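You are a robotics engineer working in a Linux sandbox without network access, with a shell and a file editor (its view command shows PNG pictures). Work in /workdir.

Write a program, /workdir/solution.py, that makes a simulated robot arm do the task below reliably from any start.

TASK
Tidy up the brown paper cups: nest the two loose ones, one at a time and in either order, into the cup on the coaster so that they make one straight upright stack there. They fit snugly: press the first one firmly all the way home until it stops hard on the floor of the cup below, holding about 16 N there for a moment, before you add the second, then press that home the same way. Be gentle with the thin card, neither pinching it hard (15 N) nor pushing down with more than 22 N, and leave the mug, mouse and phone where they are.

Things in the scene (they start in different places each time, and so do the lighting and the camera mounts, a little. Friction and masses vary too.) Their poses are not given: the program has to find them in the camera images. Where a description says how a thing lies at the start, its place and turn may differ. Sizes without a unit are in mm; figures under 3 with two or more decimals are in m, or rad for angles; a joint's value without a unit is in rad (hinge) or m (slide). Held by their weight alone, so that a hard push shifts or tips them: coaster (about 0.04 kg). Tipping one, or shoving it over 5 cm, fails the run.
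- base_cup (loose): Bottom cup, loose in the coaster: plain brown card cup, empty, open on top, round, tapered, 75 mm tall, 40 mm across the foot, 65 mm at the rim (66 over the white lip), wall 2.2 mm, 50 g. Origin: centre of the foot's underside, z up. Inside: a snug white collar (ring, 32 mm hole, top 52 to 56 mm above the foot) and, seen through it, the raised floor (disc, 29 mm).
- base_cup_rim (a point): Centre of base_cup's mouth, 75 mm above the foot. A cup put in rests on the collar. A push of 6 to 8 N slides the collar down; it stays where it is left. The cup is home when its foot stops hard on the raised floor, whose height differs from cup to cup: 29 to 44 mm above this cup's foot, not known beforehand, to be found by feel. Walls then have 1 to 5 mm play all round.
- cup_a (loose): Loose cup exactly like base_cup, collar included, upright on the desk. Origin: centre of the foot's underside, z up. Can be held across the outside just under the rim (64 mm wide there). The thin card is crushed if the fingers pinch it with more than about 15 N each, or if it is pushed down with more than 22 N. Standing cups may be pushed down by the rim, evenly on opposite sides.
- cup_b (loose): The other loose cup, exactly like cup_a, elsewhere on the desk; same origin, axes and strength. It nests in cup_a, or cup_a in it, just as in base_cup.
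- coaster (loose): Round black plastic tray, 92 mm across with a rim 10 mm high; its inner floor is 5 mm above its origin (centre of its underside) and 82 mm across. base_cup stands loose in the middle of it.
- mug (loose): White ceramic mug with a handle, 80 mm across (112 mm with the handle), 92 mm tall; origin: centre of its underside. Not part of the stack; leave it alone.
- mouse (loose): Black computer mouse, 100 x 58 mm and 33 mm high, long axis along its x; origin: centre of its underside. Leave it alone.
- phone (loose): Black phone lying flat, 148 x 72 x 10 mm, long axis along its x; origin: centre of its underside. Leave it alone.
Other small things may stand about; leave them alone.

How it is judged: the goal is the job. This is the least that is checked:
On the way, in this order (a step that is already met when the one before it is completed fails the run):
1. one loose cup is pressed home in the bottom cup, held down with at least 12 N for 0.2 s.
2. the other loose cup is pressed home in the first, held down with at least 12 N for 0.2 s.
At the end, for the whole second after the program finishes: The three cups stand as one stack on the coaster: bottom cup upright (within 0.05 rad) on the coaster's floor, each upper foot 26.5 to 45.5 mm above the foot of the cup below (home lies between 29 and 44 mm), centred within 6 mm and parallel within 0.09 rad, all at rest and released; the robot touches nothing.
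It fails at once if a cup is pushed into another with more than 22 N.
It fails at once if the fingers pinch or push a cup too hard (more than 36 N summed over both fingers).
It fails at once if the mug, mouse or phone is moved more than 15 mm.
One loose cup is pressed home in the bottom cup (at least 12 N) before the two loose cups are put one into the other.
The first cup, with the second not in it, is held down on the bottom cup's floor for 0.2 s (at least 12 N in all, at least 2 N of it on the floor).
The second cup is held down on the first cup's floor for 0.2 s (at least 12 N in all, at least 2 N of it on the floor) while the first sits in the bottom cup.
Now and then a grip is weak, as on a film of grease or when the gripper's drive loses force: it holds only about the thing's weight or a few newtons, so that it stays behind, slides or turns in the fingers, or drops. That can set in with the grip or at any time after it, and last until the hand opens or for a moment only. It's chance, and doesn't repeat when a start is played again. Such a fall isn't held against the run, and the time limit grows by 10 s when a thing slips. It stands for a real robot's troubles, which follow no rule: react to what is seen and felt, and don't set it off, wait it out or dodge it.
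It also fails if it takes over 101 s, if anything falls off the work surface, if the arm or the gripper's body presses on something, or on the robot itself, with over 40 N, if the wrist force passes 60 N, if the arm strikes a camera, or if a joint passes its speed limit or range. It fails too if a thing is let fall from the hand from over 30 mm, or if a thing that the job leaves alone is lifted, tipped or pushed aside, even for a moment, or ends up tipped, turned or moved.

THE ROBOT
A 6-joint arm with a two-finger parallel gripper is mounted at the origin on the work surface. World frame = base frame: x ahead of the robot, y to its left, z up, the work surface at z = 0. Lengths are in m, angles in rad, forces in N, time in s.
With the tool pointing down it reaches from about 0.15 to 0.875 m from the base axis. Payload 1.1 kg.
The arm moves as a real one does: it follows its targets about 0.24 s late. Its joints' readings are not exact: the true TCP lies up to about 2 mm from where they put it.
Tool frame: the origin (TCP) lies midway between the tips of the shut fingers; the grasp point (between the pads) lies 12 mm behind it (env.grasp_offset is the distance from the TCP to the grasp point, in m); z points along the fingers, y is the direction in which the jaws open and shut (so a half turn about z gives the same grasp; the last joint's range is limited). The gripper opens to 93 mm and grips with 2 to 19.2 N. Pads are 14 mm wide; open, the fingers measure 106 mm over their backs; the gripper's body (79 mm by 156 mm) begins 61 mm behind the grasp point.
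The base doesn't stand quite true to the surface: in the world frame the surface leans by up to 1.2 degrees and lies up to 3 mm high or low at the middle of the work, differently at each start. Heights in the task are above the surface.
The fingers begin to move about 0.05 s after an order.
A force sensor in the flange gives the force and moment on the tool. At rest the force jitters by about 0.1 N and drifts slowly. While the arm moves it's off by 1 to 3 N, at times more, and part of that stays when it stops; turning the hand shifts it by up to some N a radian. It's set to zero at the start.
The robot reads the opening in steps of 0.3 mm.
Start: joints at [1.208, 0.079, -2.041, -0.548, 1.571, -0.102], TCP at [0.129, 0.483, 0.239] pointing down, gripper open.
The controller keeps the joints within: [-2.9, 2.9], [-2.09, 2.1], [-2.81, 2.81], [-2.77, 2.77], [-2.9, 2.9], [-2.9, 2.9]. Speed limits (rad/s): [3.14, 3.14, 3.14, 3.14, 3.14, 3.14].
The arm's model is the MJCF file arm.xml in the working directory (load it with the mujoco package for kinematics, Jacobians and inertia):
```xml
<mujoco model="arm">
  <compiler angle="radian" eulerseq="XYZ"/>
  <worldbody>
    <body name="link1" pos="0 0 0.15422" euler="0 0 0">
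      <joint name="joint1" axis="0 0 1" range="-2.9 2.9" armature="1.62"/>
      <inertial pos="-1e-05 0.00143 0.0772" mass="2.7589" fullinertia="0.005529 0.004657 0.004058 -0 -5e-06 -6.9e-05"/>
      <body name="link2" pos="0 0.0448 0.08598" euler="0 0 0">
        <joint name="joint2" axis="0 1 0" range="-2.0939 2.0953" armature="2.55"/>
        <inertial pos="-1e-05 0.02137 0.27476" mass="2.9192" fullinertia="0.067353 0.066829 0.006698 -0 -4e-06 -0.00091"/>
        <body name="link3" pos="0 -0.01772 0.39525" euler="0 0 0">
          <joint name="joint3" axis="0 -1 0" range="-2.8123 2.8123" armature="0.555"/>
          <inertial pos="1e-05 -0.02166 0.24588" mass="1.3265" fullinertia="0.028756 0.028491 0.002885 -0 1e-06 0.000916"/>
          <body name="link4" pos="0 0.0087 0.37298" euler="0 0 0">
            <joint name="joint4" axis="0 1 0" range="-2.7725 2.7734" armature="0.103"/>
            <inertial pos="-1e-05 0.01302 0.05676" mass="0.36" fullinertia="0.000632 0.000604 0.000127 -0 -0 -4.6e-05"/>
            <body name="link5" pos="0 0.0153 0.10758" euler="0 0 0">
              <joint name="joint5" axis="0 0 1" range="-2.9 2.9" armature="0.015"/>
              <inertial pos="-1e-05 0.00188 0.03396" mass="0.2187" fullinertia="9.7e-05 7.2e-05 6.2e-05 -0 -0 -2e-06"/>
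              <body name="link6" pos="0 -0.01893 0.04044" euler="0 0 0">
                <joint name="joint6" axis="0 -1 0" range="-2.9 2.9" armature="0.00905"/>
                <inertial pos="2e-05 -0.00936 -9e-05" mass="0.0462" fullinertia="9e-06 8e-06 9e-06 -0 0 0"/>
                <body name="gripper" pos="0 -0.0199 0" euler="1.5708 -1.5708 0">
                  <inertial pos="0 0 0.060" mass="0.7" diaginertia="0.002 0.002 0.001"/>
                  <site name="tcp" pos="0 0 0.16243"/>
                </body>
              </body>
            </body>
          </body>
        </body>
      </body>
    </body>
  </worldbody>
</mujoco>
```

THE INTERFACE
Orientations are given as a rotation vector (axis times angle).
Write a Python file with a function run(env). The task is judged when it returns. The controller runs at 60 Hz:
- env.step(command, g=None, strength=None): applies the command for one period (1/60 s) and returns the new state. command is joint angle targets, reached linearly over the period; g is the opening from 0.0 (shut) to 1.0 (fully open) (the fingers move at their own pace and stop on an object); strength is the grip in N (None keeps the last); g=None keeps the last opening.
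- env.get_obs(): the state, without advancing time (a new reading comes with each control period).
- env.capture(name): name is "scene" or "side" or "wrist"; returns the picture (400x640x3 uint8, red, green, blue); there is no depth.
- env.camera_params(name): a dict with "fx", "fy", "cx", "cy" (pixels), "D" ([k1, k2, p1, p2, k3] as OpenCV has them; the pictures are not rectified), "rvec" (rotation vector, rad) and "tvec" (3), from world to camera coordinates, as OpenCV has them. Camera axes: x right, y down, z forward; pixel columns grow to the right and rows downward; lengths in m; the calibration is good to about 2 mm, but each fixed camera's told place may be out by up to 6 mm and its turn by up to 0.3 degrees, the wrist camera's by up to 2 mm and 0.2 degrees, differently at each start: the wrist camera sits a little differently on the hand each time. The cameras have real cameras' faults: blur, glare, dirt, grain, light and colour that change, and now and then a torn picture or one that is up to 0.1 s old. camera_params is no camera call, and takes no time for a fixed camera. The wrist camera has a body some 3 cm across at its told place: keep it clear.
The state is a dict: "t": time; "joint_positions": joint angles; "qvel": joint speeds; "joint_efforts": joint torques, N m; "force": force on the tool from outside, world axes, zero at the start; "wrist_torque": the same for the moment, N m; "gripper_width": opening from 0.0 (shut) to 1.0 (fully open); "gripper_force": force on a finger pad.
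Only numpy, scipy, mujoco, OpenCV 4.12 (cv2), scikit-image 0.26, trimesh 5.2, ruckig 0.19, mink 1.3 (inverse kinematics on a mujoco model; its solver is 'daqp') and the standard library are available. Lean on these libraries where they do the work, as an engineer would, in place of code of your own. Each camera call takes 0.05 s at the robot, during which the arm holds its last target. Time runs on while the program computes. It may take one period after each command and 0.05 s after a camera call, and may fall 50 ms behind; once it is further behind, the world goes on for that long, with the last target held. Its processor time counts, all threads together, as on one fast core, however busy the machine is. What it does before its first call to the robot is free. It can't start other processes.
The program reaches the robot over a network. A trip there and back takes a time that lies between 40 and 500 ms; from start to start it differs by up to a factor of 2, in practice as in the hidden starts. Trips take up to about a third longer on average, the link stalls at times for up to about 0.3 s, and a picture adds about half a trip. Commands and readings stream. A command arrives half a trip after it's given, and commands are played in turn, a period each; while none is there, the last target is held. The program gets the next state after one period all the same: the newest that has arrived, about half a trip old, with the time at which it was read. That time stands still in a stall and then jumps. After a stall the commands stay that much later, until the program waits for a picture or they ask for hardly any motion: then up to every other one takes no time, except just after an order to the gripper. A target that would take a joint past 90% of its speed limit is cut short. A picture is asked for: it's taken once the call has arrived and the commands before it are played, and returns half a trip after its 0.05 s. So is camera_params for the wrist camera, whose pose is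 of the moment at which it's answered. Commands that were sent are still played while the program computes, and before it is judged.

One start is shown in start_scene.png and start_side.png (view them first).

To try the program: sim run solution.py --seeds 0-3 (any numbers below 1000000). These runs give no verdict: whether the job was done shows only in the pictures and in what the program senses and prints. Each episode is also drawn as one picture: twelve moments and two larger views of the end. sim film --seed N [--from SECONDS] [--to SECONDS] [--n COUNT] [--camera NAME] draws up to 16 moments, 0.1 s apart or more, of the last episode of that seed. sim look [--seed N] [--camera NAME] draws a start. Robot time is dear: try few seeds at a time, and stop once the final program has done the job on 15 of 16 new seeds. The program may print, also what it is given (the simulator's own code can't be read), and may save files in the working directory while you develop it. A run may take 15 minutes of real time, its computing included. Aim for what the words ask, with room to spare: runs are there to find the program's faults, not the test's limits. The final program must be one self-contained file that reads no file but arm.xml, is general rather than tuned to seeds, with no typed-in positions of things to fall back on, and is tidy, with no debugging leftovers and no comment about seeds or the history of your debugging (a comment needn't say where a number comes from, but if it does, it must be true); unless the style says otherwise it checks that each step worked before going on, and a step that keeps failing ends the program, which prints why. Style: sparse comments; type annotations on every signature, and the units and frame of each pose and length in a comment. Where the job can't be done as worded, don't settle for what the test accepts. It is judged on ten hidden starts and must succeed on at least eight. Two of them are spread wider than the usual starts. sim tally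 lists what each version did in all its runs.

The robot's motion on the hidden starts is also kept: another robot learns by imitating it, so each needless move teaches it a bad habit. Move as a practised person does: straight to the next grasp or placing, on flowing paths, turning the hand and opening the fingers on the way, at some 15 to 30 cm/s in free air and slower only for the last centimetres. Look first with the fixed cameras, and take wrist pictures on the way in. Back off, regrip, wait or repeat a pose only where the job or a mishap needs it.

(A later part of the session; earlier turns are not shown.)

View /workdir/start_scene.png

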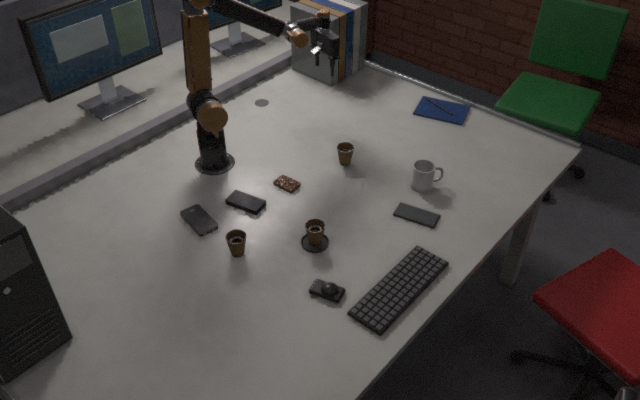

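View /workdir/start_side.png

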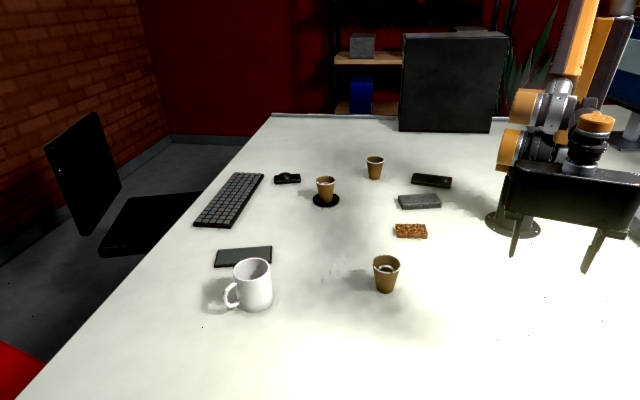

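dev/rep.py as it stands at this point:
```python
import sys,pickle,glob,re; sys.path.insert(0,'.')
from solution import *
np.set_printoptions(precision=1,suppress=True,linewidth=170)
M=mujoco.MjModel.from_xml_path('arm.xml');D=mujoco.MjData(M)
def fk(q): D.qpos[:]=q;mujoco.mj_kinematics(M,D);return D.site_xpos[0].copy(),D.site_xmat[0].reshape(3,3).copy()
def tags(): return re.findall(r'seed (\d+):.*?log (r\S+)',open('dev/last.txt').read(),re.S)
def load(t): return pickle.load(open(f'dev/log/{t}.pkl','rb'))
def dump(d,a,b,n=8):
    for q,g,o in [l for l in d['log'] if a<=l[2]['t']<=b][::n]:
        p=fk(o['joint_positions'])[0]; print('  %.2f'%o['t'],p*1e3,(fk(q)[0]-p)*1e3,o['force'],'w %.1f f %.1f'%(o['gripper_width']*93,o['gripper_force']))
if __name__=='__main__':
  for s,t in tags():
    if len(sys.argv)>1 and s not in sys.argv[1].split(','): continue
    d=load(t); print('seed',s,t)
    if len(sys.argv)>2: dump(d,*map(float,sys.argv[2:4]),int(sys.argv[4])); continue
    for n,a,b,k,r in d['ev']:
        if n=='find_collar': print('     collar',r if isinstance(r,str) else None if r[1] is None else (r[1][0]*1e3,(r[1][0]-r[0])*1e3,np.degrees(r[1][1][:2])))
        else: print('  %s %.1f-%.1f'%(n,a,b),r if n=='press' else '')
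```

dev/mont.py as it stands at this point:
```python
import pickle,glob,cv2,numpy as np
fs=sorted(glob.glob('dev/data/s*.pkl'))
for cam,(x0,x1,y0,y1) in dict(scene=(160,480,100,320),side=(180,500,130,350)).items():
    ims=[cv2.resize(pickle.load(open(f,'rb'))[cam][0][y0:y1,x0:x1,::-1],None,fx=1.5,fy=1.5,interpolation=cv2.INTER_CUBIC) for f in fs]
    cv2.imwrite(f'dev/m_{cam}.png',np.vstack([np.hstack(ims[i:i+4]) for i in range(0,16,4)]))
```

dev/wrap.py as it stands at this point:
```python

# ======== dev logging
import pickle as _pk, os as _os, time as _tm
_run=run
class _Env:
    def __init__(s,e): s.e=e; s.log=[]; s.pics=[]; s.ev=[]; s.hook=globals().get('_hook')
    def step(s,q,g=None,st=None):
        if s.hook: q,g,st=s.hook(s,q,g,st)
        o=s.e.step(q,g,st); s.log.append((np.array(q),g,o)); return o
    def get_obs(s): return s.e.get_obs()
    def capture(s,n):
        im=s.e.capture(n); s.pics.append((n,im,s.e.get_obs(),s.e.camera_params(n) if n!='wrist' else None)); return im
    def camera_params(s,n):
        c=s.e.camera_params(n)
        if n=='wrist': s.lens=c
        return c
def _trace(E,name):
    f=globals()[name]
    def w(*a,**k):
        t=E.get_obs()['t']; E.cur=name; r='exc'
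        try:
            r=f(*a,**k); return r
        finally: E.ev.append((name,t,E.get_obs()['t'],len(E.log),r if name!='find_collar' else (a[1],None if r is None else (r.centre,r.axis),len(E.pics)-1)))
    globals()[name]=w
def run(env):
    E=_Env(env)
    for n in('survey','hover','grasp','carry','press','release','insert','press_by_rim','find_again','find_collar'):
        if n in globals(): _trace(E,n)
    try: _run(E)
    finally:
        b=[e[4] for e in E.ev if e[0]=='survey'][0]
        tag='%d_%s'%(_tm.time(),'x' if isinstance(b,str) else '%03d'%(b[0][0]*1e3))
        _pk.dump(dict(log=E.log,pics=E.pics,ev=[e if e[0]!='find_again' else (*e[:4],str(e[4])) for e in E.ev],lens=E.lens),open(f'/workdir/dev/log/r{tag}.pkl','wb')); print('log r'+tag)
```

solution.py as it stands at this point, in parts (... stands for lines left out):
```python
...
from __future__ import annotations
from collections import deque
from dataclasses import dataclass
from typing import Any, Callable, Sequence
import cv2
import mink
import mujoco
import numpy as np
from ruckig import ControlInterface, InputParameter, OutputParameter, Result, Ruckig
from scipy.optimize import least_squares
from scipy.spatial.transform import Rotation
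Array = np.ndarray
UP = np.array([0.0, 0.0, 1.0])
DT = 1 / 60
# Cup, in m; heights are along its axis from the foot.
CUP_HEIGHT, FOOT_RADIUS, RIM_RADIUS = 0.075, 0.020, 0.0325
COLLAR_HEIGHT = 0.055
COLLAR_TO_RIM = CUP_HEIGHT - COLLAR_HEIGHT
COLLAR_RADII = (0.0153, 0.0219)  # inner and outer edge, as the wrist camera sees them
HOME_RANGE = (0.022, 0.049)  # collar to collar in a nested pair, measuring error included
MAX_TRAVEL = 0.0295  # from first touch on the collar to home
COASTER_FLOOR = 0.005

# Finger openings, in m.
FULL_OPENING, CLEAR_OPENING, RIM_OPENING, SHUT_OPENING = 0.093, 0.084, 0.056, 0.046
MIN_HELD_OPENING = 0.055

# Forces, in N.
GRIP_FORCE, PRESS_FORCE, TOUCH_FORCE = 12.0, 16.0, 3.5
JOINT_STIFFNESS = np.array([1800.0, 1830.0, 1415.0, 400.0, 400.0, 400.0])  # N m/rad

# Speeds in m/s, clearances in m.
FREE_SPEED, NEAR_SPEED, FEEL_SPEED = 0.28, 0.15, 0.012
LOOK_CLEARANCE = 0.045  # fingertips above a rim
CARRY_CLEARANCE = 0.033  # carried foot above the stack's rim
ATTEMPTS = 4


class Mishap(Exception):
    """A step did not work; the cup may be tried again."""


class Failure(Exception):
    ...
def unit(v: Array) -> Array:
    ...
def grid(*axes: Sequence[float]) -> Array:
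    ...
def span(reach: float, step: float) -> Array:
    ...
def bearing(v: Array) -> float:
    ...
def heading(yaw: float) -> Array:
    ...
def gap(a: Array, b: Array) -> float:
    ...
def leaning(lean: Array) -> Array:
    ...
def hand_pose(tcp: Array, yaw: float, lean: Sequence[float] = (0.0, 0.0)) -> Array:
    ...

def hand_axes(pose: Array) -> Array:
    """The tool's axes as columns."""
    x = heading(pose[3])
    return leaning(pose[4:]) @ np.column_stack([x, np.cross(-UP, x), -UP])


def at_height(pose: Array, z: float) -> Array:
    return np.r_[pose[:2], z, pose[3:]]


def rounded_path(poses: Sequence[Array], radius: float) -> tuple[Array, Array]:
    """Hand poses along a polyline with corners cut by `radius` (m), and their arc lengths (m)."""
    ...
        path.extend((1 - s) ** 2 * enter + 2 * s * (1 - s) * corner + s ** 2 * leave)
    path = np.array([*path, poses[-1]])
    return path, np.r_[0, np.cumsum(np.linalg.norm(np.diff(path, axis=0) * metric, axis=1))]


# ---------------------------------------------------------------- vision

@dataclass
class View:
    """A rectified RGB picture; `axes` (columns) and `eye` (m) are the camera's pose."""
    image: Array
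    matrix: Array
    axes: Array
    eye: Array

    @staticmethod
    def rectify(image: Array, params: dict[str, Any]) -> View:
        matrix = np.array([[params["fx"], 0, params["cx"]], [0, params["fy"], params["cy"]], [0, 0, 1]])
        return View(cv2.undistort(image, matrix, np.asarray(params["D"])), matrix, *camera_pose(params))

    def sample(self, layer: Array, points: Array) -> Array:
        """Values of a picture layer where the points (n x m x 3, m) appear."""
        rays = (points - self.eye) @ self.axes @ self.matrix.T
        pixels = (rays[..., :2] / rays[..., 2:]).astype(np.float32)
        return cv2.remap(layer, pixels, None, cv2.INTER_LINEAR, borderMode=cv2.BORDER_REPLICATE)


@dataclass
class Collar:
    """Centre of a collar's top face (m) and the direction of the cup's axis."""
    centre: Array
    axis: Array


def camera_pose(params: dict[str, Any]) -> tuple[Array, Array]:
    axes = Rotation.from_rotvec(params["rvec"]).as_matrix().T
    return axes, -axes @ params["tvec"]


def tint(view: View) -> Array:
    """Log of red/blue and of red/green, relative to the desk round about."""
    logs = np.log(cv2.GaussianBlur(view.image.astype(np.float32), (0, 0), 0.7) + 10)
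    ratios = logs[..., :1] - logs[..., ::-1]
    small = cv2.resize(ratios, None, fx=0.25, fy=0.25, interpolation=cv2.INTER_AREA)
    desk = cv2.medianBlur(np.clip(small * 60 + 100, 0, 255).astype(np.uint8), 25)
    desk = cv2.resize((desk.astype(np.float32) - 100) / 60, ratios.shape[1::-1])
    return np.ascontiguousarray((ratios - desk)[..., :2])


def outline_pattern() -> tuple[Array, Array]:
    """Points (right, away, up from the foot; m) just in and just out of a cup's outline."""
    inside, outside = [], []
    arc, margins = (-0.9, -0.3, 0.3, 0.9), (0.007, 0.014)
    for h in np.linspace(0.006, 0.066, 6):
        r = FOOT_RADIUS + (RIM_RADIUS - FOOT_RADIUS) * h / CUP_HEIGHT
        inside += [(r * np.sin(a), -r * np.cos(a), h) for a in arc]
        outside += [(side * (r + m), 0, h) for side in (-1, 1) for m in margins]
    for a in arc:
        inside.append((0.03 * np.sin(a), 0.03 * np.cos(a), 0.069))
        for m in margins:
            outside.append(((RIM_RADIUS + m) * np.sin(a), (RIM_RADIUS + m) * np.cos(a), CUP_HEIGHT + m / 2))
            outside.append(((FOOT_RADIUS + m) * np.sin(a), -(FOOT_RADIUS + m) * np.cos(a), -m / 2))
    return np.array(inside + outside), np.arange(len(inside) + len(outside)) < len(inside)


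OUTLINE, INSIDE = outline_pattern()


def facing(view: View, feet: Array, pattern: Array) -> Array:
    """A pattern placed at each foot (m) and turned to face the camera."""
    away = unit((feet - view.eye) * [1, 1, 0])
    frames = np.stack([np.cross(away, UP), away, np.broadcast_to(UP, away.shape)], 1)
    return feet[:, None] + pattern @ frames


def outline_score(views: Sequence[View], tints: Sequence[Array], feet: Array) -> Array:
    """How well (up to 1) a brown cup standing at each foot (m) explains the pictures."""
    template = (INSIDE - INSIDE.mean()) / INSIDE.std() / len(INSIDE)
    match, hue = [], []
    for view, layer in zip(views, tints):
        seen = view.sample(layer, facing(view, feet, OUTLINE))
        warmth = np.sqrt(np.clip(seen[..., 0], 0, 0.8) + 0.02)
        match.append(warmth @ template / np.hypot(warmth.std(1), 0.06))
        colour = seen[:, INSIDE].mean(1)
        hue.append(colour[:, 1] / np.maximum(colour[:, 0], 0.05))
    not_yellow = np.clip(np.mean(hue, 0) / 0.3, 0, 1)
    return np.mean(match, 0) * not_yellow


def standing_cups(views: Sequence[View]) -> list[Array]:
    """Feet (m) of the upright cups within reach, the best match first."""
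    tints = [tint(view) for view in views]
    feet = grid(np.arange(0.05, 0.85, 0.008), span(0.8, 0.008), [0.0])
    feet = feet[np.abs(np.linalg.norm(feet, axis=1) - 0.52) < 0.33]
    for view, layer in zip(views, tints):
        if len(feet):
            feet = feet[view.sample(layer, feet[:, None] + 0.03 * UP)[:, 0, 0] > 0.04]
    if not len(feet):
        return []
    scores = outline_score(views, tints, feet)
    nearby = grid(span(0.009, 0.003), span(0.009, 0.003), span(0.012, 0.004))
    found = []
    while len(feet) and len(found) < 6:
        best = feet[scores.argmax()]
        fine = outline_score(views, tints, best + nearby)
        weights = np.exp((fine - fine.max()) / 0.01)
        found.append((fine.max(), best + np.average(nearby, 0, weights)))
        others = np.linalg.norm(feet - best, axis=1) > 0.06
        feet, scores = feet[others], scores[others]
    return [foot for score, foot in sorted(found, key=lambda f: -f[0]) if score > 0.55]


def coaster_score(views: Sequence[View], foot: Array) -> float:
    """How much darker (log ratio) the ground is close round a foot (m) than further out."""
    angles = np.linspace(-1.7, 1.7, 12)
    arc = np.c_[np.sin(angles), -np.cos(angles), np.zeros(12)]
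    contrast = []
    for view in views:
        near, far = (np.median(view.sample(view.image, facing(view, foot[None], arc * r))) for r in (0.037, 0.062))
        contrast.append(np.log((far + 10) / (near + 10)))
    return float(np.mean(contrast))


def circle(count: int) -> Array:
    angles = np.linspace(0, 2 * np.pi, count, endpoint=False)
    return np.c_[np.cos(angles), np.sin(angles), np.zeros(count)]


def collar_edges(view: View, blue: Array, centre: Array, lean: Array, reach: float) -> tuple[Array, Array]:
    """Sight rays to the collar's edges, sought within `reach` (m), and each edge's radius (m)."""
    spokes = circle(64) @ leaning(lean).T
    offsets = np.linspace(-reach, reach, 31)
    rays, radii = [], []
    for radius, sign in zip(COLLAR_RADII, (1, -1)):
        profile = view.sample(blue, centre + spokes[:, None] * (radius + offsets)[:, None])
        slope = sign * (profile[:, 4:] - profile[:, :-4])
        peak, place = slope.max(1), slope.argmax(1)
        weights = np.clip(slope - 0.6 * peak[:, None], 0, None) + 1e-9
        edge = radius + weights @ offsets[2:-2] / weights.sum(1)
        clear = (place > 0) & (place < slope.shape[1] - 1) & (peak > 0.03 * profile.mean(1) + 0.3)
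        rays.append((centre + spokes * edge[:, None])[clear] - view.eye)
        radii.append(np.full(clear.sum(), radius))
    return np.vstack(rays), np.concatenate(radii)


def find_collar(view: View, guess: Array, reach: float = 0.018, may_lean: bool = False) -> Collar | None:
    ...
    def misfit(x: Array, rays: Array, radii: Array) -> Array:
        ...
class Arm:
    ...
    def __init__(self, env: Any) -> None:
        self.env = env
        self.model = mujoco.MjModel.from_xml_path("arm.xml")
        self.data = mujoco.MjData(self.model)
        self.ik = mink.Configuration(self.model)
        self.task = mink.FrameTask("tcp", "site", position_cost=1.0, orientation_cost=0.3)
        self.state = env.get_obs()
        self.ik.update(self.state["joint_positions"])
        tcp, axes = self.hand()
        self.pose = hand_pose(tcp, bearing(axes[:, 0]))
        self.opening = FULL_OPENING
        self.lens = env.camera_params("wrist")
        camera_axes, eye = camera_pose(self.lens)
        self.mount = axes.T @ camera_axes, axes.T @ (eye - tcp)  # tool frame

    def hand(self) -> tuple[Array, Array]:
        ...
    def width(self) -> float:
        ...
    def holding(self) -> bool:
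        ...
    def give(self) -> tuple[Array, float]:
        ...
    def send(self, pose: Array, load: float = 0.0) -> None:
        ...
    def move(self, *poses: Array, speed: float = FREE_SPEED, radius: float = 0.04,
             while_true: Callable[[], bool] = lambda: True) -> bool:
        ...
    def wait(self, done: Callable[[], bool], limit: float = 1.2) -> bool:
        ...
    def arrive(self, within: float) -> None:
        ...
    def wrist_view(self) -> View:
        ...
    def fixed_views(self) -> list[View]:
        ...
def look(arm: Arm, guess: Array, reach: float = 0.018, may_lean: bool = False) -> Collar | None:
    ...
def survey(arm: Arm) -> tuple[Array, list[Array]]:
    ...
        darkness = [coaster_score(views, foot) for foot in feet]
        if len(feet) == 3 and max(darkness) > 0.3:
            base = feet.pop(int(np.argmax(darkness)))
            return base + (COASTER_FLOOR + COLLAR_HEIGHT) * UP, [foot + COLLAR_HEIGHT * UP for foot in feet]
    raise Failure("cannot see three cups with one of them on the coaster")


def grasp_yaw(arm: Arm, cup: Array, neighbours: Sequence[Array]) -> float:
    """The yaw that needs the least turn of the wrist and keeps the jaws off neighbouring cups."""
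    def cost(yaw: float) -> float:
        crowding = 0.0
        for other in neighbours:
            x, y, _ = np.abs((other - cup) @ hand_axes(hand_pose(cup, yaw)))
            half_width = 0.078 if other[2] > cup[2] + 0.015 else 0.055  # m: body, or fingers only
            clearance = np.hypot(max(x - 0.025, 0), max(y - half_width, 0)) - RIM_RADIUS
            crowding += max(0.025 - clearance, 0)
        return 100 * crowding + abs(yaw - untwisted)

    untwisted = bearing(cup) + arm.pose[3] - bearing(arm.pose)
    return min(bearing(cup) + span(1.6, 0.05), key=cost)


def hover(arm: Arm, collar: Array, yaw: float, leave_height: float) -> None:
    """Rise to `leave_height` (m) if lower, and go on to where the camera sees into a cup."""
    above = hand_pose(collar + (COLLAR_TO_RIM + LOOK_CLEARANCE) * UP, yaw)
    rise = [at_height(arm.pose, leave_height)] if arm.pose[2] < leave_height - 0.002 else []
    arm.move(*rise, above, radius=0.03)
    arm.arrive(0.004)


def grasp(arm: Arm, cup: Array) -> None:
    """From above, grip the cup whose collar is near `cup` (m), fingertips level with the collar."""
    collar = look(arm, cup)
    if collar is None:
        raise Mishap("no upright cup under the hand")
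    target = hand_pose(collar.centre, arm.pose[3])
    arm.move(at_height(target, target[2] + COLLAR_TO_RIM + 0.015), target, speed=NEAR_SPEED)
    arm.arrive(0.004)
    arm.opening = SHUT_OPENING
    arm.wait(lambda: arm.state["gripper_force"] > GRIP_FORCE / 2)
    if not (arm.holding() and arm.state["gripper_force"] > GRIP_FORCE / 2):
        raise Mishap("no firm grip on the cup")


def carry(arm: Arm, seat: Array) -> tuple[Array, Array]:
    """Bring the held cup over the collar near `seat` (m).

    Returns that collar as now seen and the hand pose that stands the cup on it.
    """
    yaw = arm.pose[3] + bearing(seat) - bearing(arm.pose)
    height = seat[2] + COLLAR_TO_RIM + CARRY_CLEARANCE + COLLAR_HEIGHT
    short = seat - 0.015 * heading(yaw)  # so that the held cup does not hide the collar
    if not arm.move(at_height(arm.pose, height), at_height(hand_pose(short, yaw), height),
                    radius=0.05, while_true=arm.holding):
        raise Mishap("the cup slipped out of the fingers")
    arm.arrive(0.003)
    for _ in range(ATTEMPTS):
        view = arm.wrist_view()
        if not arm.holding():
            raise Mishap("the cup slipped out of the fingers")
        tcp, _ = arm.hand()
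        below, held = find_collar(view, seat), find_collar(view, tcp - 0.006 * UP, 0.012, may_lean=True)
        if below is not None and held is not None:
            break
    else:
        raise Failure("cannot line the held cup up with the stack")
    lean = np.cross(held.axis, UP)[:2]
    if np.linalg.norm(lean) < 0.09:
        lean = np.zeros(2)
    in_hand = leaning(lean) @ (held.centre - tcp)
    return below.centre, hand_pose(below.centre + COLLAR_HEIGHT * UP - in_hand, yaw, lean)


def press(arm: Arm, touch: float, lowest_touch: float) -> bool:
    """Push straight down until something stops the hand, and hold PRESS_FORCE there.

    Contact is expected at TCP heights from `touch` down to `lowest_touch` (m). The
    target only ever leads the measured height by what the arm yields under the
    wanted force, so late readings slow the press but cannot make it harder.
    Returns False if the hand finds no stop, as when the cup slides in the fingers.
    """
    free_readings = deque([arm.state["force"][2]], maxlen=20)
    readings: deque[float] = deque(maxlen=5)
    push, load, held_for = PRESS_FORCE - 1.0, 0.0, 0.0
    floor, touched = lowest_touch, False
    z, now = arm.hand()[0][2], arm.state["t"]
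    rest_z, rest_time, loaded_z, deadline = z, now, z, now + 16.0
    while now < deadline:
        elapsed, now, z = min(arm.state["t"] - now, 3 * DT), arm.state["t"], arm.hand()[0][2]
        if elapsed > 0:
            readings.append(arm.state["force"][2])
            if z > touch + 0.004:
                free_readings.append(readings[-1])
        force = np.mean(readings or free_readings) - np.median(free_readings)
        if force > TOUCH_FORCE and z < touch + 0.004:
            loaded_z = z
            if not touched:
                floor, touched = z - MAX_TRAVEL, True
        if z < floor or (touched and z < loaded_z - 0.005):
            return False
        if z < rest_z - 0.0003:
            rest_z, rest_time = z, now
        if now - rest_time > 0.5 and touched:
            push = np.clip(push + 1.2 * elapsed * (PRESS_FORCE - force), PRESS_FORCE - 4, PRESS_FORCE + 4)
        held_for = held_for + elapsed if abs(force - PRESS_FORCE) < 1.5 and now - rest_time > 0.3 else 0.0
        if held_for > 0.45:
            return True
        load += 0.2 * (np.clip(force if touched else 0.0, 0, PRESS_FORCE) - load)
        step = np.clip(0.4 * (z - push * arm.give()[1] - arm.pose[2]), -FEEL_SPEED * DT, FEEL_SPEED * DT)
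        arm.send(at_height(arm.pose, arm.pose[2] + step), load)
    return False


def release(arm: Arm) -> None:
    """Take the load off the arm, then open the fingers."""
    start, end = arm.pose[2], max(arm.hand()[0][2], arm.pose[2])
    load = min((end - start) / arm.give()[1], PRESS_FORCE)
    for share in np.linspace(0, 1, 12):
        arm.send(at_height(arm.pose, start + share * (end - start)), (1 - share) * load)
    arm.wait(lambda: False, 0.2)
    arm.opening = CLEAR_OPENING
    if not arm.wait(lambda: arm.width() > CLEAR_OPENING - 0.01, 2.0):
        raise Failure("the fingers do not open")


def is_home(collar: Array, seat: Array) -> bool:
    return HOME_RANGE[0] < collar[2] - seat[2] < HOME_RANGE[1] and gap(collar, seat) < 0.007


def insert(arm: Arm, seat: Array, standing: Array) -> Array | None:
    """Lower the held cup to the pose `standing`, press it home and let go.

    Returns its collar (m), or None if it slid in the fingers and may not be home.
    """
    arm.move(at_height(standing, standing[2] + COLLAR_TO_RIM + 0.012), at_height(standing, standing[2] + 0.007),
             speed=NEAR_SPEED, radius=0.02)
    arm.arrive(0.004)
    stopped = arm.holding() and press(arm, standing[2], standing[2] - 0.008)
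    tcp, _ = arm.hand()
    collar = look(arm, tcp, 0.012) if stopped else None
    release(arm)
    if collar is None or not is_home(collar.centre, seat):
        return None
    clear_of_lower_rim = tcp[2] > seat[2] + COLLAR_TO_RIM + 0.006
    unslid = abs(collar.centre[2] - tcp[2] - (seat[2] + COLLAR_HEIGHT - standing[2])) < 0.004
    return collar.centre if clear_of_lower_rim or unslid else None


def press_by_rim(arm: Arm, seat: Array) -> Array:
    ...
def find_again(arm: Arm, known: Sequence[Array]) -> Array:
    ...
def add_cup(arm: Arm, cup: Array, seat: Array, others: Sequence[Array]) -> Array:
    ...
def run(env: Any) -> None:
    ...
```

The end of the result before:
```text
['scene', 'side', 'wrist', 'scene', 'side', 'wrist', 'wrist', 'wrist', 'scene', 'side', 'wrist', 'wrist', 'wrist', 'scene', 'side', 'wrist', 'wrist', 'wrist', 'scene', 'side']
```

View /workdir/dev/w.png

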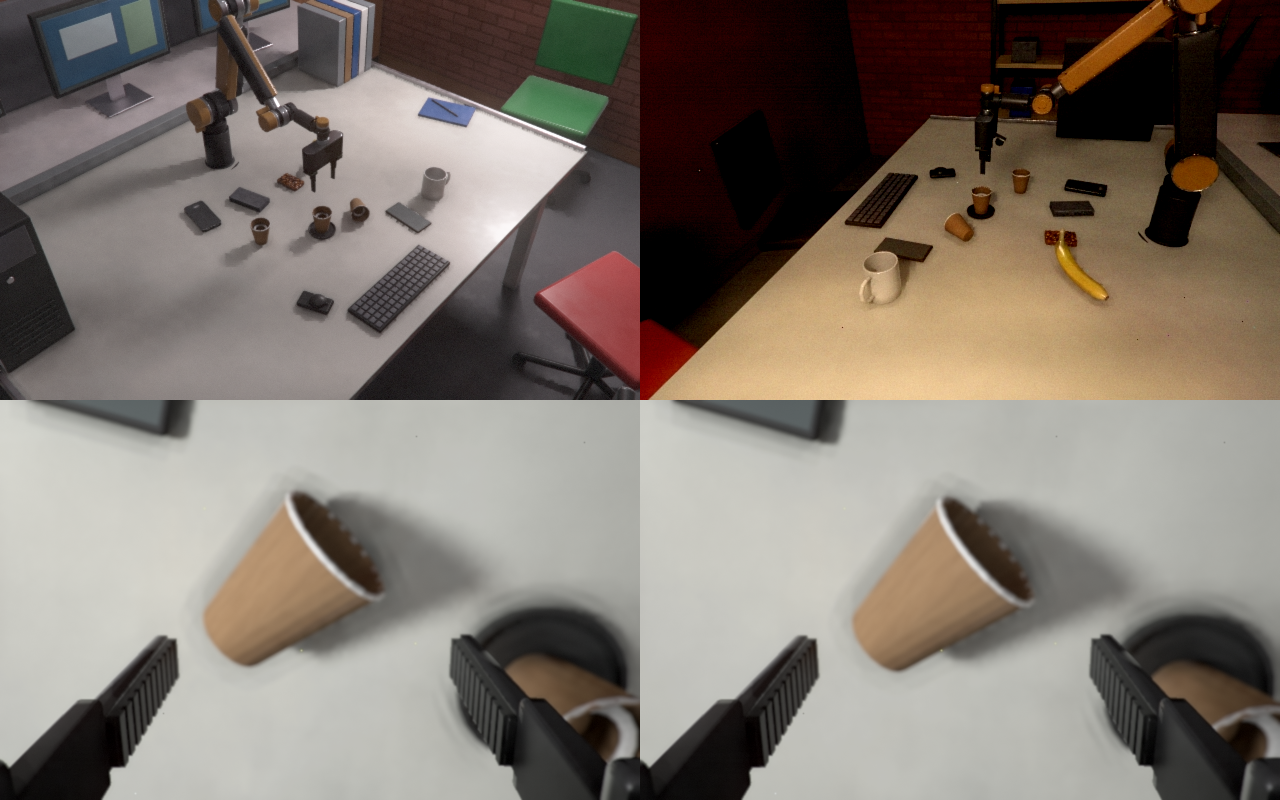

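```bash
cd /workdir; cp solution.py dev/v1.py; python - <<'E'
s=open('solution.py').read()
def cut(a,b,new):
    global s
    i=s.index(a); j=s.index(b,i) if b else len(s); s=s[:i]+new+s[j:]
def rep(a,b):
    global s
    assert s.count(a)==1,a; s=s.replace(a,b)

rep('''COASTER_FLOOR = 0.005
''','''COASTER_FLOOR = 0.005
TAPER = float(np.arctan((RIM_RADIUS - FOOT_RADIUS) / CUP_HEIGHT))  # rad; also the slope of a lying cup's axis
LYING_HEIGHT = 0.026  # of a lying cup's middle above the desk
LEAN_BIAS = 0.03  # rad, towards the tool's x: what the collar fit reads for an upright cup in the hand
''')
rep('''def at_height(''','''def pitched(tcp: Array, yaw: float, pitch: float) -> Array:
    """A hand pose with the fingers swung by `pitch` (rad) from straight down towards the heading."""
    return hand_pose(tcp, yaw, pitch * np.cross(heading(yaw), UP)[:2])


def at_height(''')
rep('''def camera_pose(''','''@dataclass
class Sighting:
    """The middle (m) of a cup's axis, that axis from foot to mouth, and the match (up to 1)."""
    middle: Array
    axis: Array
    score: float

    @property
    def collar(self) -> Array:
        return self.middle + (COLLAR_HEIGHT - CUP_HEIGHT / 2) * self.axis

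    @property
    def upright(self) -> bool:
        return bool(self.axis[2] > 0.9)


def camera_pose(''')
rep('''def tint(view: View) -> Array:
    """Log of red/blue and of red/green, relative to the desk round about."""''','''def tint(view: View, window: int = 100) -> Array:
    """Log of red/blue and of red/green, relative to the desk in a `window` (pixels) round about."""''')
rep("astype(np.uint8), 25)","astype(np.uint8), window // 4 | 1)")
cut('def outline_pattern','def circle(','''def outline_pattern() -> tuple[Array, Array]:
    """Points (right, away, along the axis; m from a cup's middle) round its outline, and which are inside."""
    inside, outside = [], []
    arc, margins = (-0.9, -0.3, 0.3, 0.9), (0.007, 0.014)
    for h in np.linspace(0.006, 0.066, 6):
        r = FOOT_RADIUS + h * np.tan(TAPER)
        inside += [(r * np.sin(a), -r * np.cos(a), h) for a in arc]
        outside += [(side * (r + m), 0, h) for side in (-1, 1) for m in margins]
    for a in arc:
        inside.append((0.03 * np.sin(a), 0.03 * np.cos(a), 0.069))
        for m in margins:
            outside.append(((RIM_RADIUS + m) * np.sin(a), (RIM_RADIUS + m) * np.cos(a), CUP_HEIGHT + m / 2))
            outside.append(((FOOT_RADIUS + m) * np.sin(a), -(FOOT_RADIUS + m) * np.cos(a), -m / 2))
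    points = np.array(inside + outside) - CUP_HEIGHT / 2 * UP
    return points, np.arange(len(points)) < len(inside)


OUTLINE, INSIDE = outline_pattern()


def facing(view: View, middles: Array, axes: Array, pattern: Array) -> Array:
    """A pattern placed at each cup's middle (m) and turned about its axis to face the camera."""
    sight = middles - view.eye
    along = np.sum(sight * axes, 1, keepdims=True)
    away = unit(sight - along * axes) * np.where(along < 0, 1, -1)
    return middles[:, None] + pattern @ np.stack([np.cross(away, axes), away, axes], 1)


def outline_scores(views: Sequence[View], tints: Sequence[Array], middles: Array, axes: Array) -> Array:
    """How well (up to 1) a brown cup explains the pictures, for each axis (rows) and middle (m)."""
    template = (INSIDE - INSIDE.mean()) / INSIDE.std() / len(INSIDE)
    scores = []
    for axis in axes:
        match, hue = [], []
        for view, layer in zip(views, tints):
            seen = view.sample(layer, facing(view, middles, np.broadcast_to(axis, middles.shape), OUTLINE))
            warmth = np.sqrt(np.clip(seen[..., 0], 0, 0.8) + 0.02)
            match.append(warmth @ template / np.hypot(warmth.std(1), 0.06))
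            colour = seen[:, INSIDE].mean(1)
            hue.append(colour[:, 1] / np.maximum(colour[:, 0], 0.05))
        not_yellow = np.clip(np.mean(hue, 0) / 0.3, 0, 1)
        scores.append(np.mean(match, 0) * not_yellow)
    return np.array(scores)


def best_outline(views: Sequence[View], tints: Sequence[Array], middles: Array, axes: Array) -> Sighting:
    scores = outline_scores(views, tints, middles, axes)
    weights = np.exp((scores - scores.max()) / 0.01)
    return Sighting(np.average(middles, 0, weights.sum(0)), unit(weights.sum(1) @ axes), float(scores.max()))


def lying_axes(yaws: Array) -> Array:
    return np.array([np.cos(TAPER) * heading(yaw) + np.sin(TAPER) * UP for yaw in yaws])


def find_cups(views: Sequence[View], lying: bool = False) -> list[Sighting]:
    """The upright (or the lying) cups within reach, the best match first."""
    tints = [tint(view) for view in views]
    axes = lying_axes(np.arange(12) * np.pi / 6) if lying else UP[None]
    middles = grid(np.arange(0.05, 0.85, 0.008), span(0.8, 0.008), [LYING_HEIGHT if lying else CUP_HEIGHT / 2])
    plausible = np.abs(np.linalg.norm(middles, axis=1) - 0.52) < 0.33
    for view, layer in zip(views, tints):
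        plausible &= view.sample(layer, middles[:, None] - 0.007 * UP)[:, 0, 0] > 0.04
    middles = middles[plausible]
    if not len(middles):
        return []
    scores = outline_scores(views, tints, middles, axes).max(0)
    nearby = grid(span(0.009, 0.003), span(0.009, 0.003), span(0.012, 0.004))
    found = []
    while len(middles) and len(found) < 6:
        best = middles[scores.argmax()]
        found.append(best_outline(views, tints, best + nearby, axes))
        others = np.linalg.norm(middles - best, axis=1) > 0.06
        middles, scores = middles[others], scores[others]
    return sorted((cup for cup in found if cup.score > MIN_MATCH), key=lambda cup: -cup.score)


def coaster_score(views: Sequence[View], cup: Sighting) -> float:
    """How much darker (log ratio) the ground is close round an upright cup than further out."""
    angles = np.linspace(-1.7, 1.7, 12)
    arc = np.c_[np.sin(angles), -np.cos(angles), np.zeros(12)]
    foot = cup.middle - CUP_HEIGHT / 2 * UP
    contrast = []
    for view in views:
        near, far = (np.median(view.sample(view.image, facing(view, foot[None], UP[None], arc * radius)))
                     for radius in (0.037, 0.062))
        contrast.append(np.log((far + 10) / (near + 10)))
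    return float(np.mean(contrast))


''')
rep("ATTEMPTS = 4\n","\nMIN_MATCH = 0.55\nATTEMPTS = 4\n")
cut('def look(','def grasp_yaw','''def look(arm: Arm, guess: Array, reach: float = 0.018) -> Array | None:
    """The collar (m) near `guess` (m) in the wrist camera, retaking spoilt pictures."""
    for widen in (1.0, 1.3, 1.6):
        collar = find_collar(arm.wrist_view(), guess, reach * widen)
        if collar is not None:
            return collar.centre
    return None


def survey(arm: Arm) -> tuple[Array, list[Sighting]]:
    """The collar (m) of the cup on the coaster, and the two loose cups."""
    for _ in range(ATTEMPTS):
        views = arm.fixed_views()
        cups = find_cups(views)[:3]
        darkness = [coaster_score(views, cup) for cup in cups]
        if len(cups) == 3 and max(darkness) > 0.3:
            return cups.pop(int(np.argmax(darkness))).collar + COASTER_FLOOR * UP, cups
    raise Failure("cannot see three cups with one of them on the coaster")


def clearance(pose: Array, cups: Sequence[Array]) -> float:
    """Room (m) between the open hand at a pose and the upright cups with the given collars (m)."""
    rims = np.array([cup + (COLLAR_TO_RIM - drop) * UP + RIM_RADIUS * circle(16)
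                     for cup in cups for drop in (0.0, 0.02, 0.04)]).reshape(-1, 3)
    points = (rims - pose[:3]) @ hand_axes(pose)
    return min(np.linalg.norm(np.maximum(np.abs(points - centre) - half, 0), axis=1).min()
               for centre, half in HAND_BOXES)


''')
rep('''# Forces, in N.''','''# Centres and half sizes (m, tool frame) of the open fingers, their bases, the body and the camera.
HAND_BOXES = np.array([
    [[0.0, 0.0, -0.022], [0.008, 0.052, 0.022]],
    [[0.0, 0.0, -0.058], [0.015, 0.070, 0.015]],
    [[0.0, 0.0, -0.118], [0.040, 0.078, 0.045]],
    [[0.067, 0.0, -0.143], [0.020, 0.020, 0.020]],
])

# Forces, in N.''')
cut('def grasp_yaw','def press(','''def grasp_yaw(arm: Arm, cup: Array, neighbours: Sequence[Array]) -> float:
    """The yaw that needs the least turn of the wrist and keeps the hand off neighbouring cups."""
    def cost(yaw: float) -> float:
        return 100 * max(0.025 - clearance(hand_pose(cup, yaw), neighbours), 0) + abs(yaw - untwisted)

    untwisted = bearing(cup) + arm.pose[3] - bearing(arm.pose)
    return min(bearing(cup) + span(1.6, 0.05), key=cost)


def hover(arm: Arm, collar: Array, yaw: float, leave_height: float) -> None:
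    """Rise to `leave_height` (m) if lower, and go on to where the camera sees into a cup."""
    above = hand_pose(collar + HOVER_HEIGHT * UP, yaw)
    rise = [at_height(arm.pose, leave_height)] if arm.pose[2] < leave_height - 0.002 else []
    arm.move(*rise, above, radius=0.03)
    arm.arrive(0.004)


def pinch(arm: Arm) -> None:
    arm.arrive(0.004)
    arm.opening = SHUT_OPENING
    arm.wait(lambda: arm.state["gripper_force"] > GRIP_FORCE / 2)
    if not (arm.holding() and arm.state["gripper_force"] > GRIP_FORCE / 2):
        raise Mishap("no firm grip on the cup")


def grasp(arm: Arm, cup: Array, seat: Array, others: Sequence[Array]) -> None:
    """Grip the upright cup whose collar is near `cup` (m), fingertips level with that collar."""
    yaw = grasp_yaw(arm, cup, [seat, *others])
    hover(arm, cup, yaw, seat[2] + HOVER_HEIGHT)
    collar = look(arm, cup)
    if collar is None:
        raise Mishap("no upright cup under the hand")
    target = hand_pose(collar, yaw)
    arm.move(at_height(target, target[2] + COLLAR_TO_RIM + 0.015), target, speed=NEAR_SPEED)
    pinch(arm)


def carry(arm: Arm, seat: Array) -> tuple[Array, Array]:
    """Bring the held cup over the collar near `seat` (m).

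    Returns that collar as now seen and the hand pose that stands the cup upright on it.
    """
    yaw = arm.pose[3] + bearing(seat) - bearing(arm.pose)
    height = seat[2] + COLLAR_TO_RIM + CARRY_CLEARANCE + COLLAR_HEIGHT
    short = seat - 0.015 * heading(yaw)  # so that the held cup does not hide the collar
    if not arm.move(at_height(arm.pose, height), at_height(hand_pose(short, yaw), height),
                    radius=0.05, while_true=arm.holding):
        raise Mishap("the cup slipped out of the fingers")
    arm.arrive(0.003)
    for widen in (1.0, 1.3, 1.6, 1.6):
        view = arm.wrist_view()
        if not arm.holding():
            raise Mishap("the cup slipped out of the fingers")
        tcp, _ = arm.hand()
        below = find_collar(view, seat, 0.018 * widen)
        held = find_collar(view, tcp - 0.006 * UP, 0.012 * widen, may_lean=True)
        if below is not None and held is not None:
            lean = np.cross(held.axis - LEAN_BIAS * heading(yaw), UP)[:2]
            in_hand = leaning(lean) @ (held.centre - tcp)
            return below.centre, hand_pose(below.centre + COLLAR_HEIGHT * UP - in_hand, yaw, lean)
    raise Failure("cannot line the held cup up with the stack")


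''')
rep("LOOK_CLEARANCE = 0.045  # fingertips above a rim","HOVER_HEIGHT = 0.065  # fingertips above a collar")
cut('def press(','def release(','''def press(arm: Arm, touch: float) -> bool:
    """Push straight down until something stops the hand, and hold PRESS_FORCE there.

    Contact is expected near the TCP height `touch` (m). The target only ever leads
    the measured height by what the arm yields under the wanted force, so late
    readings slow the press but cannot make it harder.
    Returns False if there is no firm stop, as when the cup slides in the fingers.
    """
    free_readings = deque([arm.state["force"][2]], maxlen=20)
    readings = deque(free_readings, maxlen=5)
    push, load, held_for = PRESS_FORCE - 0.5, 0.0, 0.0
    floor, touched = touch - 0.008, False
    z, now = arm.hand()[0][2], arm.state["t"]
    rest_z, rest_time, loaded_z = z, now, z
    while held_for < HOLD_TIME:
        elapsed, now, z = min(arm.state["t"] - now, 3 * DT), arm.state["t"], arm.hand()[0][2]
        in_free_air = not touched and z > touch + 0.004
        if elapsed > 0:
            readings.append(arm.state["force"][2])
            if in_free_air:
                free_readings.append(readings[-1])
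        force = np.mean(readings) - np.median(free_readings)
        if force > TOUCH_FORCE and not in_free_air:
            loaded_z = z
            if not touched:
                floor, touched = z - MAX_TRAVEL, True
        if z < rest_z - 0.0003:
            rest_z, rest_time = z, now
        at_rest = now - rest_time
        if z < floor or (touched and z < loaded_z - 0.005) or at_rest > 5.0:
            return False
        if touched and at_rest > 0.8:
            push = np.clip(push + elapsed * (PRESS_FORCE - force), PRESS_FORCE - 4, PRESS_FORCE + 4)
        held_for = held_for + elapsed if abs(force - PRESS_FORCE) < 1.5 and at_rest > 0.3 else 0.0
        load += 0.2 * (np.clip(force if touched else 0.0, 0, PRESS_FORCE) - load)
        step = np.clip(0.4 * (z - push * arm.give()[1] - arm.pose[2]), -FEEL_SPEED * DT, FEEL_SPEED * DT)
        arm.send(at_height(arm.pose, arm.pose[2] + step), load)
    return True


''')
rep("\nMIN_MATCH","\nHOLD_TIME = 0.45  # s\nMIN_MATCH")
cut('def insert(',None,'''def lower_into_stack(arm: Arm, standing: Array, short_by: float) -> None:
    """Line the held cup up above the stack's rim and lower it to `short_by` (m) above the pose `standing`."""
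    arm.move(at_height(standing, standing[2] + COLLAR_TO_RIM + 0.012), at_height(standing, standing[2] + short_by),
             speed=NEAR_SPEED, radius=0.02)
    arm.arrive(0.004)


def insert(arm: Arm, seat: Array, standing: Array) -> Array | None:
    """Stand the held cup on the collar `seat` (m), press it home and let go.

    Returns its collar (m), or None if it slid in the fingers and may not be home.
    """
    lower_into_stack(arm, standing, 0.007)
    stopped = arm.holding() and press(arm, standing[2])
    tcp, _ = arm.hand()
    collar = look(arm, tcp, 0.012) if stopped else None
    release(arm)
    if collar is None or not is_home(collar, seat):
        return None
    clear_of_lower_rim = tcp[2] > seat[2] + COLLAR_TO_RIM + 0.006
    slide = collar[2] - tcp[2] - (seat[2] + COLLAR_HEIGHT - standing[2])
    return collar if clear_of_lower_rim or abs(slide) < 0.004 else None


def press_by_rim(arm: Arm, seat: Array) -> Array:
    """With the fingertips, press home the cup standing over the collar `seat` (m); return its collar."""
    expected = seat + (COLLAR_HEIGHT - 0.012) * UP
    for _ in range(2):
        hover(arm, expected, arm.pose[3], expected[2] + HOVER_HEIGHT)
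        collar = look(arm, expected, 0.012)
        if collar is None:
            raise Mishap("the cup is not in the stack")
        rim = hand_pose(collar + COLLAR_TO_RIM * UP, arm.pose[3])
        arm.opening = RIM_OPENING
        arm.move(at_height(rim, rim[2] + 0.009), speed=NEAR_SPEED)
        arm.arrive(0.003)
        collar = look(arm, arm.hand()[0] - COLLAR_TO_RIM * UP, 0.012) if press(arm, rim[2]) else None
        release(arm)
        if collar is not None and is_home(collar, seat):
            return collar
    raise Failure("the cup does not go home")


def grasp_lying(arm: Arm, cup: Sighting, seat: Array, others: Sequence[Array]) -> float:
    """Grip a lying cup just under its rim; return the hand's pitch (rad) that will hold it upright."""
    def mouth_yaw(axis: Array) -> float:
        twist = (bearing(axis) - bearing(cup.middle) + np.pi) % (2 * np.pi) - np.pi
        return bearing(cup.middle) + float(np.clip(twist, -2.75, 2.5))  # within the last joint's range

    hover(arm, at_height(cup.middle, seat[2]), mouth_yaw(cup.axis), seat[2] + HOVER_HEIGHT)
    view = arm.wrist_view()
    layer = tint(view, 400)
    for reach, turn in ((0.032, 0.8), (0.008, 0.24)):
        nearby = grid(span(reach, reach / 4), span(reach, reach / 4), span(0.006, 0.003))
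        cup = best_outline([view], [layer], cup.middle + nearby, lying_axes(bearing(cup.axis) + span(turn, turn / 4)))
    if cup.score < MIN_MATCH:
        raise Mishap("no lying cup under the hand")
    grip_point = cup.middle + (CUP_HEIGHT / 2 - LYING_GRIP_DEPTH) * cup.axis
    for pitch in (-0.5, -0.25, 0.0):
        target = pitched(grip_point, mouth_yaw(cup.axis), pitch)
        target[:3] += arm.env.grasp_offset * hand_axes(target)[:, 2]
        if clearance(target, [seat, *others]) > 0.005:
            arm.move(at_height(target, arm.pose[2] - 0.02), target, speed=NEAR_SPEED)
            pinch(arm)
            return pitch + np.pi / 2 - TAPER
    raise Failure("the fallen cup lies too close to another to be gripped")


def stand_in_stack(arm: Arm, seat: Array, pitch: float) -> None:
    """Turn a cup that was gripped lying upright on the way, and stand it on the collar `seat` (m)."""
    yaw = bearing(seat) + np.copysign(np.pi / 2, arm.pose[3] - bearing(arm.pose))  # keeps the wrist high
    standing = pitched(seat + (CUP_HEIGHT - LYING_GRIP_DEPTH) * UP, yaw, pitch)
    standing[:3] += arm.env.grasp_offset * hand_axes(standing)[:, 2]
    height = standing[2] + COLLAR_TO_RIM + CARRY_CLEARANCE
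    halfway = hand_pose((arm.pose[:3] + standing[:3]) / 2, yaw)
    if not arm.move(*(at_height(pose, height) for pose in (arm.pose, halfway, standing)),
                    speed=0.2, while_true=arm.holding):
        raise Mishap("the cup slipped out of the fingers")
    lower_into_stack(arm, standing, 0.001)
    release(arm)


def look_at_stack(arm: Arm, seat: Array) -> Array:
    """The top collar (m) of the stack, whether that is still `seat` (m) or a cup has dropped in."""
    between = seat + COLLAR_HEIGHT / 2 * UP
    hover(arm, between, arm.pose[3] + bearing(seat) - bearing(arm.pose), between[2] + HOVER_HEIGHT)
    for guess in (seat, seat + (COLLAR_HEIGHT - 0.006) * UP):
        collar = look(arm, guess)
        if collar is not None:
            return collar
    raise Failure("the stack is no longer standing")


def find_again(arm: Arm, known: Sequence[Array]) -> Sighting | None:
    """The cup, upright or lying, that is at none of the `known` places (m)."""
    for _ in range(2):
        views = arm.fixed_views()
        strays = [cup for cup in find_cups(views) + find_cups(views, lying=True)
                  if all(gap(cup.middle, place) > 0.055 for place in known)]
        if strays:
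            return max(strays, key=lambda cup: cup.score)
    return None


def add_cup(arm: Arm, cup: Sighting | None, seat: Array, others: Sequence[Array]) -> Array:
    """Nest a cup in the one with collar `seat`, minding the collars `others`; return its collar (all in m)."""
    for _ in range(ATTEMPTS):
        try:
            if cup is not None and cup.upright:
                grasp(arm, cup.collar, seat, others)
                seat, standing = carry(arm, seat)
                collar = insert(arm, seat, standing)
                if collar is not None:
                    return collar
                print("the cup slid in the fingers; pressing it by the rim")
            else:
                top = look_at_stack(arm, seat)
                if top[2] - seat[2] < HOME_RANGE[0]:
                    if cup is None:
                        raise Mishap("the cup is nowhere to be seen")
                    print("the cup lies on its side; standing it in the stack")
                    seat = top
                    stand_in_stack(arm, seat, grasp_lying(arm, cup, seat, others))
            return press_by_rim(arm, seat)
        except Mishap as mishap:
            print(f"{mishap}; looking for the cup again")
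            release(arm)
            arm.move(at_height(arm.pose, max(arm.pose[2], seat[2] + HOVER_HEIGHT)))
            cup = find_again(arm, [seat, *others])
    raise Failure(f"a cup was not nested in {ATTEMPTS} attempts")


def run(env: Any) -> None:
    arm = Arm(env)
    try:
        top, loose = survey(arm)
        first, second = sorted(loose, key=lambda cup: gap(cup.middle, arm.pose))
        top = add_cup(arm, first, top, [second.collar])
        top = add_cup(arm, second, top, [])
        arm.move(hand_pose(top + HOVER_HEIGHT * UP, arm.pose[3]), speed=NEAR_SPEED)
        arm.arrive(0.004)
        collar = look(arm, top, 0.012)
        if collar is None or np.linalg.norm(collar - top) > 0.006:
            raise Failure("the top cup did not stay where it was pressed")
        print("both cups are pressed home")
    except (Failure, Mishap) as failure:
        print(f"stopped: {failure}")
''')
rep("self.opening = FULL_OPENING","self.opening = CLEAR_OPENING")
rep("LEAN_BIAS = 0.03","LYING_GRIP_DEPTH = 0.006  # of the grasp point under a lying cup's rim\nLEAN_BIAS = 0.03")
open('solution.py','w').write(s)
E
sed -i "s/'find_again','find_collar')/'find_again','find_collar','grasp_lying','stand_in_stack','look_at_stack','pinch')/; s/e if e\[0\]!='find_again'/e if e[0] not in('find_again','survey')/" dev/wrap.py
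cat > dev/t3.py <<'E'
import sys; sys.path.insert(0,'dev')
from rep import *
import time, solution
solution.MIN_MATCH=.3
for f in sorted(glob.glob('dev/data/s*.pkl')):
    d=pickle.load(open(f,'rb')); V=[View.rectify(*d[n]) for n in('scene','side')]; t=time.process_time(); c=find_cups(V); t1=time.process_time()-t; l=find_cups(V,True)
    print([round(x.score,2) for x in c],[round(coaster_score(V,p),2) for p in c[:3]],'lying',[round(x.score,2) for x in l if min(gap(x.middle,y.middle) for y in c[:3])>.055],round(t1,2),round(time.process_time()-t,2))
d=load('r1799215697_540'); P=d['pics']
for i in(3,8):
  V=[View.rectify(p[1],p[3]) for p in P[i:i+2]]
  for ly in(0,1):
    for c in find_cups(V,ly): print(ly,c.middle*1e3,np.degrees(bearing(c.axis)),c.score)
cup=min(find_cups(V,True),key=lambda c:gap(c.middle,np.array([.57,.1])))
p0,R0=fk(d['log'][0][2]['joint_positions']); A,e=camera_pose(d['lens']); ims=[]
for k in(5,10):
    v=View.rectify(P[k][1],d['lens']); p,R=fk(P[k][2]['joint_positions']); v.axes,v.eye=R@R0.T@A,p+R@R0.T@(e-p0)
    layer=tint(v,400); c=cup
    for reach, turn in ((0.032, 0.8), (0.008, 0.24)):
        nearby = grid(span(reach, reach / 4), span(reach, reach / 4), span(0.006, 0.003))
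        c = best_outline([v], [layer], c.middle + nearby, lying_axes(bearing(c.axis) + span(turn, turn / 4))); print(c.middle*1e3,np.degrees(bearing(c.axis)),c.score)
    im=v.image.copy(); e1=unit(np.cross(c.axis,UP)); B=np.array([e1,np.cross(c.axis,e1),c.axis])
    for h,r in((-.0375,.02),(.0375,.0325)):
        q=(c.middle+h*c.axis+r*circle(40)@B-v.eye)@v.axes@v.matrix.T
        for u in q[:,:2]/q[:,2:]: cv2.circle(im,tuple(int(round(x)) for x in u),1,(0,0,255),-1)
    ims.append(im)
cv2.imwrite('dev/w.png',np.hstack(ims)[...,::-1])
E
OMP_NUM_THREADS=1 python dev/t3.py
```

View /workdir/dev/w.png

```text
[0.92, 0.89, 0.78, 0.44, 0.35, 0.33] [0.05, 0.09, 1.35] lying [0.71, 0.45] 0.06 0.39
[0.93, 0.92, 0.92, 0.44, 0.38] [1.38, 0.06, 0.02] lying [0.61] 0.04 0.32
[0.86, 0.74, 0.73, 0.4, 0.38, 0.35] [0.05, 1.15, 0.05] lying [0.7, 0.57] 0.05 0.37
[0.94, 0.91, 0.84, 0.42, 0.39, 0.32] [0.08, 0.07, 1.62] lying [0.6, 0.57] 0.08 0.53
[0.88, 0.87, 0.8, 0.43, 0.41, 0.36] [0.05, 0.09, 1.76] lying [0.73] 0.07 0.52
[0.89, 0.87, 0.83, 0.42, 0.38, 0.38] [0.02, 0.03, 1.04] lying [0.54] 0.07 0.51
[0.92, 0.85, 0.73, 0.48, 0.41, 0.4] [0.14, 0.02, 1.5] lying [0.67, 0.62] 0.07 0.53
[0.91, 0.88, 0.79, 0.44, 0.39, 0.31] [0.04, 0.08, 0.97] lying [0.74, 0.4] 0.07 0.44
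[0.8, 0.8, 0.77, 0.48, 0.39, 0.36] [0.08, 0.61, 0.05] lying [0.63] 0.06 0.41
[0.87, 0.83, 0.81, 0.44, 0.39] [0.02, 0.07, 1.0] lying [0.68] 0.07 0.46
[0.94, 0.94, 0.92, 0.44, 0.41, 0.39] [0.09, 1.79, 0.07] lying [0.62] 0.06 0.45
[0.81, 0.69, 0.67, 0.45, 0.35] [0.03, 0.5, 0.01] lying [0.58] 0.07 0.46
[0.92, 0.9, 0.9, 0.46, 0.45] [0.08, 0.04, 1.28] lying [0.59, 0.42] 0.07 0.49
[0.94, 0.93, 0.89, 0.48, 0.46, 0.35] [0.1, 0.09, 1.47] lying [0.67] 0.07 0.51
[0.89, 0.88, 0.81, 0.48, 0.35, 0.32] [0.05, 0.05, 0.94] lying [0.78, 0.57] 0.06 0.4
[0.91, 0.91, 0.88, 0.46, 0.38, 0.34] [0.04, 1.07, 0.08] lying [0.61, 0.42] 0.05 0.37
0 [541.  -30.1  44.1] 0.0 0.8677092632791452
0 [ 429.3 -199.    41.6] 0.0 0.8629289941784157
0 [589.2 101.   32.9] 0.0 0.61599431539647
0 [288.1 186.5  44.7] 0.0 0.5811987655210014
0 [560.6 136.   38.2] 0.0 0.44503597614900114
0 [277.8  84.5  28. ] 0.0 0.39994968241700113
1 [574.8 115.3  25.8] -29.959448026151282 0.8424072700303985
1 [ 431.4 -216.    31.3] -89.99978217199403 0.7455213707074105
1 [543.8 -46.2  33. ] -89.99784782801233 0.7412342348322678
1 [290.7  83.4  14.8] -3.270602470691136 0.7207311291358632
1 [270.9 208.1  16.7] 119.65552723656748 0.6336308560867943
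1 [542.2 153.   24.7] 120.0000109183042 0.5333904259706329
0 [541.1 -30.9  44.3] 0.0 0.8849124559324006
0 [ 429.2 -198.9   41.7] 0.0 0.8696878853324232
0 [590.4 105.   32.1] 0.0 0.6200071185999377
0 [284.3 204.4  45.1] 0.0 0.4399346417381382
0 [554.4 138.2  41.6] 0.0 0.41657842810009327
0 [277.6  85.6  27. ] 0.0 0.40458584924861596
1 [576.1 118.1  26.1] -29.99768850845664 0.85018842527143
1 [ 431.3 -218.9   30.4] -89.99985150078957 0.7453030525344606
1 [543.9 -46.3  33.6] -89.99236233398226 0.7432628251018651
1 [290.4  83.5  14.9] -1.1348436984466013 0.7206371457344816
1 [ 406.8 -176.6   20.8] 120.04340721265481 0.5917278628824676
1 [611.3  79.6  28.9] -60.001314680185374 0.5529145526479005
[583.8 111.6  26.1] -40.55225010745063 0.8918461085504943
[582.1 114.5  23.8] -37.09545141812328 0.9623578715668966
[583.7 110.8  26.3] -40.93625730415102 0.8952291378830745
[582.  114.1  24. ] -37.050255394812446 0.9625164611176975
```

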